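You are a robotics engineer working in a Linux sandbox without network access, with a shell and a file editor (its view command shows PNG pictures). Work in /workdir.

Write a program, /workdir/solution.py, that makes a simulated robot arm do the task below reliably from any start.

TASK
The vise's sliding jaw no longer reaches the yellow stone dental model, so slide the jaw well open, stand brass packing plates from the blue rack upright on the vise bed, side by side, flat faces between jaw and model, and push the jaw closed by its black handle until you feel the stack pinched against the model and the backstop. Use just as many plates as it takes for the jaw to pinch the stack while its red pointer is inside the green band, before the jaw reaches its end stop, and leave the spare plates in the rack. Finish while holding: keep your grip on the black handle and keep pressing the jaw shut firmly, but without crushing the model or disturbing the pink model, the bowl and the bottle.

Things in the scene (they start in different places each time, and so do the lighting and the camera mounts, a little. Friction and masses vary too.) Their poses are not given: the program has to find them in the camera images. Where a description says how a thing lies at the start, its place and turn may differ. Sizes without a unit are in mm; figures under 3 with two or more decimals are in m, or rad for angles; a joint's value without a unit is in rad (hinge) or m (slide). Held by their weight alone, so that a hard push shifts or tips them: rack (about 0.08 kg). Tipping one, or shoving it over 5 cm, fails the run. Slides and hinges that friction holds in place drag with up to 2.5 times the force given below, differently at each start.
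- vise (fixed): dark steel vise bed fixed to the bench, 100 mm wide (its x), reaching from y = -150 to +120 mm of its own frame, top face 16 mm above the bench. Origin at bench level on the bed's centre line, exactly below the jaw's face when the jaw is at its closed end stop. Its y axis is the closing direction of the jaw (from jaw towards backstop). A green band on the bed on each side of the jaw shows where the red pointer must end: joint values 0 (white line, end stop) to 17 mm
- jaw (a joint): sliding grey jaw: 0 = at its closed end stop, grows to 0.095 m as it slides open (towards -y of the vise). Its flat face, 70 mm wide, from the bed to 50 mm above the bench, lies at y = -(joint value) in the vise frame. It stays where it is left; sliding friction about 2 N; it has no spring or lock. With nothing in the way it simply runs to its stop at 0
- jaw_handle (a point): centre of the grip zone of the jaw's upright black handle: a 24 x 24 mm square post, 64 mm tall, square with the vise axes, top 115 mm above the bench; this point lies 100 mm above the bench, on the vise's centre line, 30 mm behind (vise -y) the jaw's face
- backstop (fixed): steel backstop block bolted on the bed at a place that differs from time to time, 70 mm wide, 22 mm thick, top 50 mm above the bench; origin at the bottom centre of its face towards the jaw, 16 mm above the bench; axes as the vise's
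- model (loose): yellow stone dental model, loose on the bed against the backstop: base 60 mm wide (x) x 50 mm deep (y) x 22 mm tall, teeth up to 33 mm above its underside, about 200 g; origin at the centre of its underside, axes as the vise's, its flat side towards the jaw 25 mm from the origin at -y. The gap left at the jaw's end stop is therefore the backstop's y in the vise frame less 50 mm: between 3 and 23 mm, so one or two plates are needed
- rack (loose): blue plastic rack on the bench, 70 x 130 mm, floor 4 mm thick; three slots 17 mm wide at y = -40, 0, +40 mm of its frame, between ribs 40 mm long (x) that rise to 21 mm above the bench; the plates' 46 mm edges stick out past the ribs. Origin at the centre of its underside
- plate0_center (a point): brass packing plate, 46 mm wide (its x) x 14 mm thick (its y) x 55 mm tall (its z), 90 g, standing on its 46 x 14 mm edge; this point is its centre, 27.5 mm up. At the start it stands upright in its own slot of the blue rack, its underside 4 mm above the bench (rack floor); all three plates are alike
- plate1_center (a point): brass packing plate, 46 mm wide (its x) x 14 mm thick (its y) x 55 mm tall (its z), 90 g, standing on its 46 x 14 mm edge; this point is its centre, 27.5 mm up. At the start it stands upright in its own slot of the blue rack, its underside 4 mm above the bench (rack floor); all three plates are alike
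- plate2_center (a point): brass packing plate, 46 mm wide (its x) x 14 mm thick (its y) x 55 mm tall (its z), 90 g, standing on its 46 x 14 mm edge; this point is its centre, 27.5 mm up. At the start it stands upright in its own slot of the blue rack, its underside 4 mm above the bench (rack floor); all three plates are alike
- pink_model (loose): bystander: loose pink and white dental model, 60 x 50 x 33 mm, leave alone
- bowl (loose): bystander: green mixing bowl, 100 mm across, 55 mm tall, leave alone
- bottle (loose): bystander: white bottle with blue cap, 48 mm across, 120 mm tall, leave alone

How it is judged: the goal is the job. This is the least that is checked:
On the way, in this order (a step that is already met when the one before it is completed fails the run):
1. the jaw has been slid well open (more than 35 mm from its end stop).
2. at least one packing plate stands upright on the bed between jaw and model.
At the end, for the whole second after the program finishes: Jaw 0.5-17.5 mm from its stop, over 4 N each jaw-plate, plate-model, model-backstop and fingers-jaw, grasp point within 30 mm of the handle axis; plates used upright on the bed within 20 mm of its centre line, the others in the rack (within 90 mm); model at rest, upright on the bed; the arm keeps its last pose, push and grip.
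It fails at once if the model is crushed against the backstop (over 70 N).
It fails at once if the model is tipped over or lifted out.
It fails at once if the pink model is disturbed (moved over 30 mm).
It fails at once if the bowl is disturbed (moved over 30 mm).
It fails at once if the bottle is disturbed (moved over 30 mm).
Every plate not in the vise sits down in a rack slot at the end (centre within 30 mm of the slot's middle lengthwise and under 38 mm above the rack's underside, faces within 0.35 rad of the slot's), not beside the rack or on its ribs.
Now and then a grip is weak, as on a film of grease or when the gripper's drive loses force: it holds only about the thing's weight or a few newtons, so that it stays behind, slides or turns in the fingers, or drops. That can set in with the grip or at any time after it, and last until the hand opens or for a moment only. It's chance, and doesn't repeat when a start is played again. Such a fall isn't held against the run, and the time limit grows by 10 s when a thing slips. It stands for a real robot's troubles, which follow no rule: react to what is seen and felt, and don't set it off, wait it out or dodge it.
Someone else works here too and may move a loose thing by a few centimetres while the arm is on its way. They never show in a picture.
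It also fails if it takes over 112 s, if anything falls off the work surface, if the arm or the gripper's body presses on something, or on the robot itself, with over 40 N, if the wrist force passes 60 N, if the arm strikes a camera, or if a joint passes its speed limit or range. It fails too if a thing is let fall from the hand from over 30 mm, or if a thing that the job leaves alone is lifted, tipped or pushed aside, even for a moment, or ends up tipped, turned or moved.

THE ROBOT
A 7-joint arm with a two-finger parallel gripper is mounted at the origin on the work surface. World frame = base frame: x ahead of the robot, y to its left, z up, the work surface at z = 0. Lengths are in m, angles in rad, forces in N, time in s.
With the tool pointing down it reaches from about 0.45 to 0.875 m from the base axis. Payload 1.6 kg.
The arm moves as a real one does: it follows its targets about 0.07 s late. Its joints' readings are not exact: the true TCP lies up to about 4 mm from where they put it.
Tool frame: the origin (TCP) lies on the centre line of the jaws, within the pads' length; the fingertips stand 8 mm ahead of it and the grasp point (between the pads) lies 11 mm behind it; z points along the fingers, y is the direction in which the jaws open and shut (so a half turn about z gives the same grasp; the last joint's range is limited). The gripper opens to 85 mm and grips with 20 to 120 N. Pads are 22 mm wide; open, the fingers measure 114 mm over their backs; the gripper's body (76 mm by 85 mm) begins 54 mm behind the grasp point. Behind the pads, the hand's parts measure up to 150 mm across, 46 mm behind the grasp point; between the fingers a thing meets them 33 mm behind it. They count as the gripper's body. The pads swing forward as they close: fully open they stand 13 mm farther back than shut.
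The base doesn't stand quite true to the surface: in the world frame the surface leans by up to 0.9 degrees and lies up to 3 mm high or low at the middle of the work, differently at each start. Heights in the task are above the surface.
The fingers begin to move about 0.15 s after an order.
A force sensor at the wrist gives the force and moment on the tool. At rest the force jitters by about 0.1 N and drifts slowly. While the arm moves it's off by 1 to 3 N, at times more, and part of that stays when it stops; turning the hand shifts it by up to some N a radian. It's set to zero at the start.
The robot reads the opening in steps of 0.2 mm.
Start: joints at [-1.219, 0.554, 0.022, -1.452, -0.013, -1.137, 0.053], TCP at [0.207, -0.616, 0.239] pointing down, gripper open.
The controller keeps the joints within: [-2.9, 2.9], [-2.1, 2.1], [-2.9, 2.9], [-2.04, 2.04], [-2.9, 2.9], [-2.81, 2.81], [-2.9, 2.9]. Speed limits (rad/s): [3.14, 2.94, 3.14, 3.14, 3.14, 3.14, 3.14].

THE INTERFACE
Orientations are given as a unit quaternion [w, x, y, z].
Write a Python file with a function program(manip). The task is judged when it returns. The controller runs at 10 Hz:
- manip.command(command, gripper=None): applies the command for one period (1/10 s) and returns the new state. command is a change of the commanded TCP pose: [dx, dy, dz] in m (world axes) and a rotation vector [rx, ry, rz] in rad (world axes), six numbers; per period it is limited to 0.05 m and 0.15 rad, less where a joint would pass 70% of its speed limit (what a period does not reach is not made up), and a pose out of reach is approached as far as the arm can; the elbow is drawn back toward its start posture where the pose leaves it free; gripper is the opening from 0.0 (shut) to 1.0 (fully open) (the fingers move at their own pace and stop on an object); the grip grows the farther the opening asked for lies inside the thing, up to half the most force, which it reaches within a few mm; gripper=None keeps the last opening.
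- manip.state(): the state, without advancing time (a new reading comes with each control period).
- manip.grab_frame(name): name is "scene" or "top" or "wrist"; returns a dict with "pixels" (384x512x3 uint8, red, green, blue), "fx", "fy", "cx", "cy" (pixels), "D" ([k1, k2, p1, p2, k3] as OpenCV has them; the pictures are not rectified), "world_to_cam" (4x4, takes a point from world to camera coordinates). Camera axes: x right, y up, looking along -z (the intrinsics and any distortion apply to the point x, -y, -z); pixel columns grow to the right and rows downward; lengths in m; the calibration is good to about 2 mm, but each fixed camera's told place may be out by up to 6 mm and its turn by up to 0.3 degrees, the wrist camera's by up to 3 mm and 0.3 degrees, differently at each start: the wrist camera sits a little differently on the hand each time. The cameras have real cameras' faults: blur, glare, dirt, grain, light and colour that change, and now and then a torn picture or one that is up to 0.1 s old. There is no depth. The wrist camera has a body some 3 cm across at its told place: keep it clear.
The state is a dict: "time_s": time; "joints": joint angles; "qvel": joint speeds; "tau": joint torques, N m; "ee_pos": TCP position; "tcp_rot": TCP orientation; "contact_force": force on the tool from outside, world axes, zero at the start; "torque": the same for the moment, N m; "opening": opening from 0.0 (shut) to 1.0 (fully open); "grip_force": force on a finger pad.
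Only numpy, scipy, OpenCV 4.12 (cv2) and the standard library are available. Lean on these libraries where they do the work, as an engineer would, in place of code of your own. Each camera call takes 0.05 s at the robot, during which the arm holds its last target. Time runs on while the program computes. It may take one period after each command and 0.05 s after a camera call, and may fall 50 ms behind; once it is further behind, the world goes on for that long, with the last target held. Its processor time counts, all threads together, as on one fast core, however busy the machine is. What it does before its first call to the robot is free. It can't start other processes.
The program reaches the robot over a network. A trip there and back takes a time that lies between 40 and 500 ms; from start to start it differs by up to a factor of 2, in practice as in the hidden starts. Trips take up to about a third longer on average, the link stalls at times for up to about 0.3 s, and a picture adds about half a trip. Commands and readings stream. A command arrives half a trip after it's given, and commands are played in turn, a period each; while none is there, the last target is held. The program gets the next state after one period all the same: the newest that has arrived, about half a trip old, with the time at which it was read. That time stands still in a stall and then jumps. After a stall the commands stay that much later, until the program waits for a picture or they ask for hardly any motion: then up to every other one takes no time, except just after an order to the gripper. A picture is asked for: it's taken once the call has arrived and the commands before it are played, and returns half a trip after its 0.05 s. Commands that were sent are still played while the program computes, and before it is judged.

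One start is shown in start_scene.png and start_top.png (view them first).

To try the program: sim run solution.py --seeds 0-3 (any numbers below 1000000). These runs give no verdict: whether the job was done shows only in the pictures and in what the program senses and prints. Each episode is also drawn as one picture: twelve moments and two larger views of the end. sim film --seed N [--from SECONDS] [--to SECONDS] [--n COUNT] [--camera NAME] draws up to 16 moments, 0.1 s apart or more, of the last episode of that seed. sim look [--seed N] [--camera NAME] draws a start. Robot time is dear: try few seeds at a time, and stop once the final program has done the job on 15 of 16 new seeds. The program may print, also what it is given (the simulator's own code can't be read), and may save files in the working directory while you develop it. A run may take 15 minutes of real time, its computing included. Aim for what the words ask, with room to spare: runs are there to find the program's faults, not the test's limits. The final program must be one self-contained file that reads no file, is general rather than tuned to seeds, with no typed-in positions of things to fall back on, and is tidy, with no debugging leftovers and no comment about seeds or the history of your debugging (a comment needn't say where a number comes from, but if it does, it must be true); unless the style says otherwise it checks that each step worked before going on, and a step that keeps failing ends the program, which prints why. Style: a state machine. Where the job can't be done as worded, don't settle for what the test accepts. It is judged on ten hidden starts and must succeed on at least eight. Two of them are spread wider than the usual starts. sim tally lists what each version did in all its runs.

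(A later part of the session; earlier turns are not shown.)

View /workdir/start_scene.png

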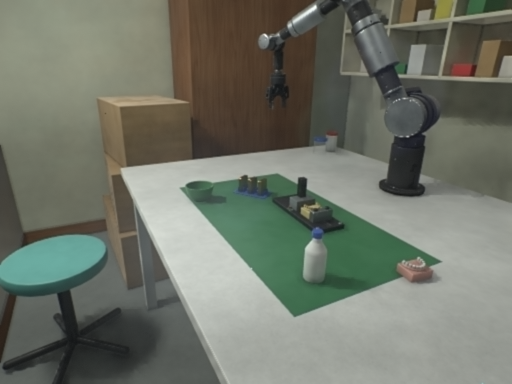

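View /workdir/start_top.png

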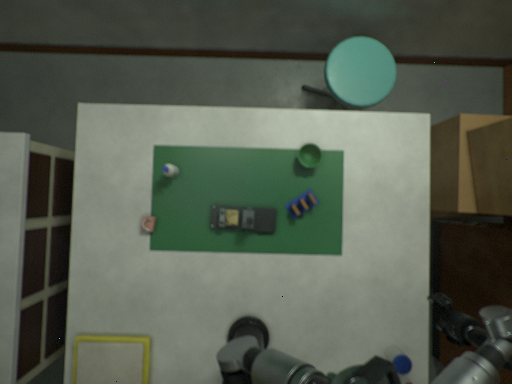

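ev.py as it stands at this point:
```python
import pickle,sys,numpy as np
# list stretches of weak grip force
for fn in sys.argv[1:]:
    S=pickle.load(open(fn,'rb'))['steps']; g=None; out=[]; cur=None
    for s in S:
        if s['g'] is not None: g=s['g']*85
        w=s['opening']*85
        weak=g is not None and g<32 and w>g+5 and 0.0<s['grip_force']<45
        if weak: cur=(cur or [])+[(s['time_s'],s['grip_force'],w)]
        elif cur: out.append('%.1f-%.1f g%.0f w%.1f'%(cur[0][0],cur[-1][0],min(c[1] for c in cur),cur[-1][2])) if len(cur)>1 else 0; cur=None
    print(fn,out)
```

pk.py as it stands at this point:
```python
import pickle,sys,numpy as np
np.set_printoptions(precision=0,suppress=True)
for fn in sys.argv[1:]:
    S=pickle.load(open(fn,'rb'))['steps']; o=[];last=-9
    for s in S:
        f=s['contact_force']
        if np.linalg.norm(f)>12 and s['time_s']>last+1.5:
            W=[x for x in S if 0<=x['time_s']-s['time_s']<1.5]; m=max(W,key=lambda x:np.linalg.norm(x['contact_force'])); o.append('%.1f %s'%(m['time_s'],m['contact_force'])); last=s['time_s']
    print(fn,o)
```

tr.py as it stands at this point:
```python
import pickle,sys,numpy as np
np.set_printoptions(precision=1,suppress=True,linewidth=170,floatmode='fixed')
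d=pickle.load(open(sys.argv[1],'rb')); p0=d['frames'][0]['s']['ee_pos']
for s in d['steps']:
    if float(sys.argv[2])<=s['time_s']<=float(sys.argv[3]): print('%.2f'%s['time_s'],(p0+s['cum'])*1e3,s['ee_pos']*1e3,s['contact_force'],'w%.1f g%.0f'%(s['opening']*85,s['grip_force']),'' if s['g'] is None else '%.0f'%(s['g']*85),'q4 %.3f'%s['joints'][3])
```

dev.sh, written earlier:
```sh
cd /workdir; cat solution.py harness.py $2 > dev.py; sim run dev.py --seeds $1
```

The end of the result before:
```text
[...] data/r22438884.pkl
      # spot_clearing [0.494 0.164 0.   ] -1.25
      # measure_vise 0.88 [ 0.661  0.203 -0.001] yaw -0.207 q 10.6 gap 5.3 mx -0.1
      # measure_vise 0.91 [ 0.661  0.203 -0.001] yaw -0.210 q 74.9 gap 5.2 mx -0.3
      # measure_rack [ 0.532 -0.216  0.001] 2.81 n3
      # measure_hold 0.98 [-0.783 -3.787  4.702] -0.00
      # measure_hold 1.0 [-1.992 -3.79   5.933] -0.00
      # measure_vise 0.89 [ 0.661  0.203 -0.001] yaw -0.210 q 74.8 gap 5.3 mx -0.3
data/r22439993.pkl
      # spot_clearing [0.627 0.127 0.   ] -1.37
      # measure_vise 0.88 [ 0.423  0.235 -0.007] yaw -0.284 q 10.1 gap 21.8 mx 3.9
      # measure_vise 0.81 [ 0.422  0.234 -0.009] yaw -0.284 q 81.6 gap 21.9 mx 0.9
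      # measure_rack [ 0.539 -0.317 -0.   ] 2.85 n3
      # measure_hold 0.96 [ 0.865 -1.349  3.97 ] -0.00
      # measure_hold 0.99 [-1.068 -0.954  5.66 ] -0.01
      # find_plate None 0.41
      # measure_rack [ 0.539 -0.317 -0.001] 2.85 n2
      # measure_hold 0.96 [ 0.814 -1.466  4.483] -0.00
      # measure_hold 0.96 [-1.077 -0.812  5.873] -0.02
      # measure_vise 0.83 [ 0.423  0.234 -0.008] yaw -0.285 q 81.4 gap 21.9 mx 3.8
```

```bash
cd /workdir; cat > r.sh <<'E'
bash dev.sh $1 $2 > out.txt; grep -vE "${3:-drawn|printed}" out.txt | sed 's/(forces smoothed.*limit)//'; python3 ev.py $(grep -o 'data/r.*pkl' out.txt); python3 pk.py $(grep -o 'data/r.*pkl' out.txt); cat out.txt >> all.txt
E
bash r.sh 12-19 "" 'drawn|printed|# measure_(vise|rack|hold) [01[]|_rack$|_plate$|survey|inspect'
```

```text
seed 12: ran (38.77 s, 0.81 s of it while the program computed)
  peaks : {'wrist_N': 18.23, 'joint_speed': 0.49}
      5.0 s  open_jaw
     29.6 s  close_jaw
     34.8 s  confirm_pinch
    Done: 1 plate(s), pointer 6.9 mm from the end stop, pressing with 19 N.
    LOG data/r224731476.pkl
seed 13: ran (74.36 s, 1.04 s of it while the program computed)
  peaks : {'wrist_N': 25.43, 'joint_speed': 0.51}
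      5.3 s  open_jaw
             setback: no firm grip on the plate
          # find_plate None 0.43
     64.0 s  close_jaw
     69.9 s  confirm_pinch
    Done: 2 plate(s), pointer 6.7 mm from the end stop, pressing with 21 N.
    LOG data/r224762470.pkl
seed 14: ran (72.4 s, 1.2 s of it while the program computed)
  peaks : {'wrist_N': 22.02, 'joint_speed': 0.47}
      4.5 s  open_jaw
          # find_plate None 0.52
          # find_plate None 0.48
          # find_plate None 0.43
             setback: the plate does not stand on the bed
     32.0 s  find_stray
          # spot_brass [0.666 0.075 0.   ]
          # measure_stray [0.664 0.08  0.015] 0.20 [0.046 0.014 0.055]
          # find_plate None 0.57
     62.9 s  close_jaw
     68.0 s  confirm_pinch
    Done: 2 plate(s), pointer 13.3 mm from the end stop, pressing with 21 N.
    LOG data/r224757000.pkl
seed 15: ran (45.27 s, 0.77 s of it while the program computed)
  peaks : {'wrist_N': 23.31, 'joint_speed': 0.39}
      4.8 s  open_jaw
          # find_plate low 0.72
          # find_plate low 0.72
     37.1 s  close_jaw
     42.1 s  confirm_pinch
    Done: 1 plate(s), pointer 9.1 mm from the end stop, pressing with 18 N.
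    LOG data/r224736931.pkl
seed 16: ran (37.26 s, 0.83 s of it while the program computed)
  peaks : {'wrist_N': 18.28, 'joint_speed': 0.44}
      4.5 s  open_jaw
          # find_plate None 0.96
          # find_plate low 0.57
     28.1 s  close_jaw
     33.3 s  confirm_pinch
    Done: 1 plate(s), pointer 10.0 mm from the end stop, pressing with 18 N.
    LOG data/r224761808.pkl
seed 17: ran (37.43 s, 0.73 s of it while the program computed)
  peaks : {'wrist_N': 21.1, 'joint_speed': 0.48}
      4.3 s  open_jaw
     28.0 s  close_jaw
     33.6 s  confirm_pinch
    Done: 1 plate(s), pointer 4.2 mm from the end stop, pressing with 20 N.
    LOG data/r224767051.pkl
seed 18: ran (55.95 s, 0.97 s of it while the program computed)
  peaks : {'wrist_N': 19.2, 'joint_speed': 0.51}
      4.9 s  open_jaw
          # find_plate None 0.28
     47.0 s  close_jaw
     52.2 s  confirm_pinch
    Done: 2 plate(s), pointer 14.3 mm from the end stop, pressing with 19 N.
    LOG data/r224800621.pkl
seed 19: ran (57.73 s, 1.02 s of it while the program computed)
  peaks : {'wrist_N': 33.42, 'joint_speed': 0.5}
      5.1 s  open_jaw
          # find_plate None 0.31
     49.3 s  close_jaw
     54.3 s  confirm_pinch
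    Done: 2 plate(s), pointer 11.8 mm from the end stop, pressing with 20 N.
    LOG data/r224807664.pkl
8 run
data/r224731476.pkl []
data/r224762470.pkl ['20.9-21.3 g3 w45.8']
data/r224757000.pkl []
data/r224736931.pkl []
data/r224761808.pkl []
data/r224767051.pkl []
data/r224800621.pkl []
data/r224807664.pkl []
data/r224731476.pkl ['24.9 [-2.  0. 14.]', '35.8 [ -8. -15.   9.]', '37.3 [ -4. -18.   1.]']
data/r224762470.pkl ['20.6 [-6.  3. 34.]', '72.1 [ -3. -21.   5.]', '72.8 [ -5. -22.  12.]']
data/r224757000.pkl ['70.3 [  5. -21.  -7.]', '70.9 [  5. -21.  -6.]']
data/r224736931.pkl ['9.1 [  6.   0. -18.]', '42.6 [ -6. -15.  18.]', '43.8 [ -5. -18.   7.]']
data/r224761808.pkl ['7.0 [-2.  6. 11.]', '35.3 [ -2. -17.   0.]', '35.8 [ -2. -17.  -0.]']
data/r224767051.pkl ['8.3 [  8.   2. -15.]', '35.3 [ -3. -21.   3.]', '36.0 [ -2. -21.   2.]']
data/r224800621.pkl ['8.9 [  6.   1. -13.]', '41.9 [-2. -1. 15.]', '53.7 [ -5. -19.   4.]', '54.5 [ -4. -20.   2.]']
data/r224807664.pkl ['18.0 [-0. -0. 16.]', '27.8 [-4. -0. 15.]', '44.4 [-7. -0. 32.]', '55.6 [ -4. -20.   3.]', '56.2 [ -4. -20.   2.]']
```

```bash
cd /workdir; awk '/^seed 14:/,/^seed 17:/' out.txt | grep -v peaks | head -120; python3 tr.py data/r224762470.pkl 70 75; python3 tr.py data/r224807664.pkl 43 45.2; python3 - <<'E'
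import pickle,cv2,numpy as np
ims=[]
for l in ('224757000','224736931','224761808'):
    F=pickle.load(open(f'data/r{l}.pkl','rb'))['frames']
    ims.append(np.hstack([cv2.resize(F[i]['pixels'][40:290,150:400,::-1],None,fx=1.5,fy=1.5) for i in (4,6,7,8,-1)]))
cv2.imwrite('m.png',np.vstack(ims))
E
```

View /workdir/m.png

```text
seed 14: ran (72.4 s, 1.2 s of it while the program computed)
  printed:
      0.0 s  survey
      0.0 s  inspect_vise
          # measure_vise 0.95 [ 0.665  0.082 -0.001] yaw 0.214 q 10.1 gap 14.3 mx 0.1
      4.5 s  open_jaw
      9.0 s  inspect_vise
          # measure_vise 0.95 [ 0.665  0.082 -0.002] yaw 0.212 q 82.3 gap 14.3 mx -0.2
     11.0 s  inspect_rack
          # measure_rack [ 0.593 -0.215  0.002] 0.30 n3
     13.1 s  pick_plate
          # measure_hold 0.94 [-2.049 -1.286  5.416] -0.00
     19.8 s  carry_plate
     25.6 s  set_plate
          # measure_hold 0.99 [-3.315 -0.886  6.757] 0.01
          # find_plate None 0.52
          # find_plate None 0.48
          # find_plate None 0.43
             setback: the plate does not stand on the bed
     32.0 s  find_stray
          # spot_brass [0.666 0.075 0.   ]
          # measure_stray [0.664 0.08  0.015] 0.20 [0.046 0.014 0.055]
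     35.2 s  inspect_vise
          # measure_vise 0.95 [ 0.665  0.081 -0.002] yaw 0.213 q 82.3 gap 14.4 mx -0.1
     37.8 s  inspect_rack
          # find_plate None 0.57
          # measure_rack [ 0.593 -0.216  0.003] 0.30 n2
     40.3 s  pick_plate
          # measure_hold 0.93 [-2.812 -0.567  6.691] 0.00
     47.3 s  carry_plate
     53.0 s  set_plate
          # measure_hold 0.93 [-3.438 -0.749  6.639] 0.00
     59.8 s  inspect_vise
          # measure_vise 0.96 [ 0.665  0.081 -0.001] yaw 0.212 q 81.9 gap 14.3 mx -0.2
     62.9 s  close_jaw
     68.0 s  confirm_pinch
          # measure_vise 0.91 [ 0.664  0.081 -0.   ] yaw 0.214 q 13.3 gap 14.8 mx 0.2
    Done: 2 plate(s), pointer 13.3 mm from the end stop, pressing with 21 N.
    LOG data/r224757000.pkl
seed 15: ran (45.27 s, 0.77 s of it while the program computed)
  printed:
      0.0 s  survey
      0.0 s  inspect_vise
          # measure_vise 0.96 [0.552 0.269 0.001] yaw -0.275 q 10.0 gap 5.0 mx -0.4
      4.8 s  open_jaw
      9.5 s  inspect_vise
          # measure_vise 0.96 [0.552 0.269 0.001] yaw -0.272 q 77.1 gap 5.1 mx -0.4
     11.7 s  inspect_rack
          # measure_rack [ 0.533 -0.395 -0.006] 3.10 n3
     15.1 s  pick_plate
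          # measure_hold 0.96 [-0.691 -4.691  3.264] 0.00
     21.6 s  carry_plate
     26.4 s  set_plate
          # measure_hold 0.98 [-1.882 -4.466  3.527] -0.01
          # find_plate low 0.72
     33.6 s  inspect_vise
          # measure_vise 0.97 [0.552 0.268 0.001] yaw -0.272 q 77.1 gap 5.3 mx -0.4
          # find_plate low 0.72
     37.1 s  close_jaw
     42.1 s  confirm_pinch
          # measure_vise 0.86 [0.552 0.269 0.002] yaw -0.276 q 9.1 gap 4.9 mx -0.2
    Done: 1 plate(s), pointer 9.1 mm from the end stop, pressing with 18 N.
    LOG data/r224736931.pkl
seed 16: ran (37.26 s, 0.83 s of it while the program computed)
  printed:
      0.0 s  survey
      0.0 s  inspect_vise
          # measure_vise 0.95 [0.671 0.164 0.002] yaw -0.095 q 3.1 gap 4.0 mx -3.8
      4.5 s  open_jaw
      8.7 s  inspect_vise
          # measure_vise 0.86 [0.671 0.165 0.001] yaw -0.098 q 81.4 gap 3.4 mx -7.4
     10.6 s  inspect_rack
          # find_plate None 0.96
          # measure_rack [ 0.649 -0.255  0.006] 2.93 n2
          # measure_rack [ 0.649 -0.255  0.007] 2.93 n3
     13.5 s  pick_plate
          # measure_hold 1.0 [-0.211 -2.39   5.128] -0.00
     17.0 s  carry_plate
     20.1 s  set_plate
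          # measure_hold 1.0 [-1.261 -2.141  6.539] -0.00
          # find_plate low 0.57
     25.2 s  inspect_vise
          # measure_vise 0.85 [0.671 0.165 0.001] yaw -0.098 q 81.6 gap 3.6 mx -7.0
     28.1 s  close_jaw
     33.3 s  confirm_pinch
          # measure_vise 0.75 [0.67  0.164 0.003] yaw -0.090 q 10.0 gap 4.1 mx -3.1
    Done: 1 plate(s), pointer 10.0 mm from the end stop, pressing with 18 N.
    LOG data/r224761808.pkl
seed 17: ran (37.43 s, 0.73 s of it while the program computed)
70.09 [595.5 218.7  90.1] [594.8 215.0  91.1] [-3.0 -4.9  4.3] w23.3 g62  q4 -1.618
70.19 [595.5 219.4  90.2] [595.0 216.2  91.1] [-2.8 -4.8  4.4] w23.3 g62  q4 -1.617
70.30 [595.6 220.0  90.2] [595.1 217.0  91.1] [-2.5 -4.8  4.2] w23.3 g62  q4 -1.616
70.39 [595.6 220.6  90.2] [595.2 217.4  91.1] [-2.0 -5.2  3.7] w23.3 g62  q4 -1.616
70.49 [595.7 221.3  90.3] [595.3 218.0  91.1] [-2.2 -4.9  4.1] w23.3 g62  q4 -1.616
70.60 [595.8 221.9  90.3] [595.4 218.6  91.1] [-2.2 -4.9  4.2] w23.3 g62  q4 -1.615
70.71 [595.8 222.5  90.4] [595.5 219.2  91.1] [-2.3 -5.4  3.9] w23.3 g62  q4 -1.615
70.78 [595.9 223.1  90.4] [595.5 219.5  91.1] [-2.3 -6.4  3.7] w23.3 g62  q4 -1.614
70.88 [595.9 223.7  90.4] [595.5 219.5  91.1] [-2.7 -7.5  3.8] w23.3 g62  q4 -1.614
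71.00 [596.0 224.2  90.5] [595.5 219.5  91.1] [-2.8 -9.6  4.1] w23.3 g62  q4 -1.614
71.09 [596.0 224.7  90.5] [595.5 219.5  91.1] [ -3.2 -11.0   4.0] w23.3 g62  q4 -1.613
71.17 [596.0 225.1  90.5] [595.5 219.5  91.1] [ -3.3 -12.3   4.2] w23.3 g62  q4 -1.613
71.30 [596.1 225.4  90.6] [595.5 219.5  91.1] [ -3.4 -14.1   4.3] w23.3 g62  q4 -1.613
71.38 [596.1 225.7  90.6] [595.5 219.5  91.1] [ -3.7 -15.3   4.1] w23.3 g62  q4 -1.612
71.49 [596.1 225.9  90.7] [595.5 219.5  91.1] [ -3.8 -16.7   4.3] w23.3 g62  q4 -1.612
71.59 [596.1 226.1  90.7] [595.5 219.6  91.1] [ -3.6 -17.9   4.1] w23.3 g62  q4 -1.612
71.69 [596.1 226.2  90.7] [595.5 219.6  91.1] [ -3.7 -19.1   4.0] w23.3 g62  q4 -1.612
71.80 [596.0 226.2  90.8] [595.5 219.6  91.1] [ -3.5 -20.1   3.5] w23.3 g62  q4 -1.612
71.90 [596.0 226.3  90.8] [595.5 219.6  91.1] [ -3.2 -21.3   3.3] w23.3 g62  q4 -1.612
71.99 [596.0 226.2  90.8] [595.5 219.6  91.1] [ -3.4 -21.4   3.9] w23.3 g62  q4 -1.612
72.08 [596.0 226.2  90.9] [595.5 219.6  91.1] [ -3.4 -21.5   4.6] w23.3 g62  q4 -1.612
72.82 [596.0 226.2  90.9] [595.5 219.6  91.1] [ -5.4 -21.7  11.7] w23.3 g64  q4 -1.612
43.01 [427.4 219.4  51.1] [427.5 219.7  53.3] [-0.3 -0.3 -0.7] w44.9 g61  q4 -1.978
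43.07 [427.4 219.4  50.7] [427.4 219.6  52.8] [-0.1 -0.3 -0.7] w44.9 g61  q4 -1.978
43.22 [427.4 219.4  50.2] [427.3 219.5  51.5] [-0.2 -0.3 -0.7] w44.9 g61  q4 -1.979
43.30 [427.4 219.4  49.5] [427.3 219.4  51.1] [-0.4 -0.4 -0.7] w44.9 g61  q4 -1.979
43.41 [427.4 219.4  48.8] [427.3 219.4  50.8] [-0.4 -0.2 -0.8] w44.9 g61  q4 -1.979
43.52 [427.4 219.4  48.3] [427.3 219.4  50.3] [-0.4 -0.3 -0.6] w44.9 g61  q4 -1.979
43.62 [427.4 219.4  47.7] [427.3 219.4  49.6] [-0.5 -0.2 -0.6] w44.9 g61  q4 -1.979
43.72 [427.4 219.4  47.0] [427.3 219.4  48.9] [-0.5 -0.3 -0.6] w44.9 g61  q4 -1.979
43.79 [427.4 219.4  46.3] [427.3 219.4  48.4] [-0.1 -0.2 -0.9] w44.9 g61  q4 -1.980
43.92 [427.4 219.4  45.8] [427.3 219.4  47.7] [-0.5 -0.1 -0.7] w44.9 g61  q4 -1.980
44.00 [427.4 219.4  45.1] [427.3 219.4  47.2] [-0.3 -0.3 -1.0] w44.9 g61  q4 -1.980
44.10 [427.4 219.4  44.6] [427.3 219.4  46.8] [-3.8  0.2 15.7] w44.9 g63  q4 -1.980
44.21 [427.4 219.4  45.9] [427.3 219.4  46.8] [-4.2  0.1 17.6] w44.9 g63  q4 -1.980
44.32 [427.4 219.4  45.9] [427.3 219.4  46.8] [-6.6  0.0 29.0] w44.9 g64 66 q4 -1.980
44.38 [427.4 219.4  45.9] [427.3 219.4  46.7] [-7.3 -0.1 32.4] w44.9 g65 66 q4 -1.980
44.48 [427.4 219.4  45.9] [427.3 219.4  46.7] [-7.3 -0.2 32.1] w44.9 g65 66 q4 -1.980
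44.62 [427.4 219.4  45.9] [427.4 219.4  46.7] [0.8 0.1 5.1] w45.3 g29 66 q4 -1.980
44.72 [427.4 219.4  45.9] [427.5 219.4  46.1] [-0.8 -0.1  0.2] w59.2 g0 66 q4 -1.980
44.82 [427.4 219.4  45.9] [427.4 219.3  45.8] [-0.3 -0.4  0.1] w66.0 g0 66 q4 -1.980
44.91 [427.3 219.3  49.8] [427.4 219.3  45.8] [-0.2 -0.3  0.1] w66.0 g0  q4 -1.980
45.02 [427.3 219.1  59.7] [427.4 219.3  45.8] [-0.2 -0.2  0.4] w66.0 g0  q4 -1.980
45.11 [427.2 218.8  72.6] [427.4 219.3  45.8] [-0.3 -0.3  0.1] w66.0 g0  q4 -1.980
```

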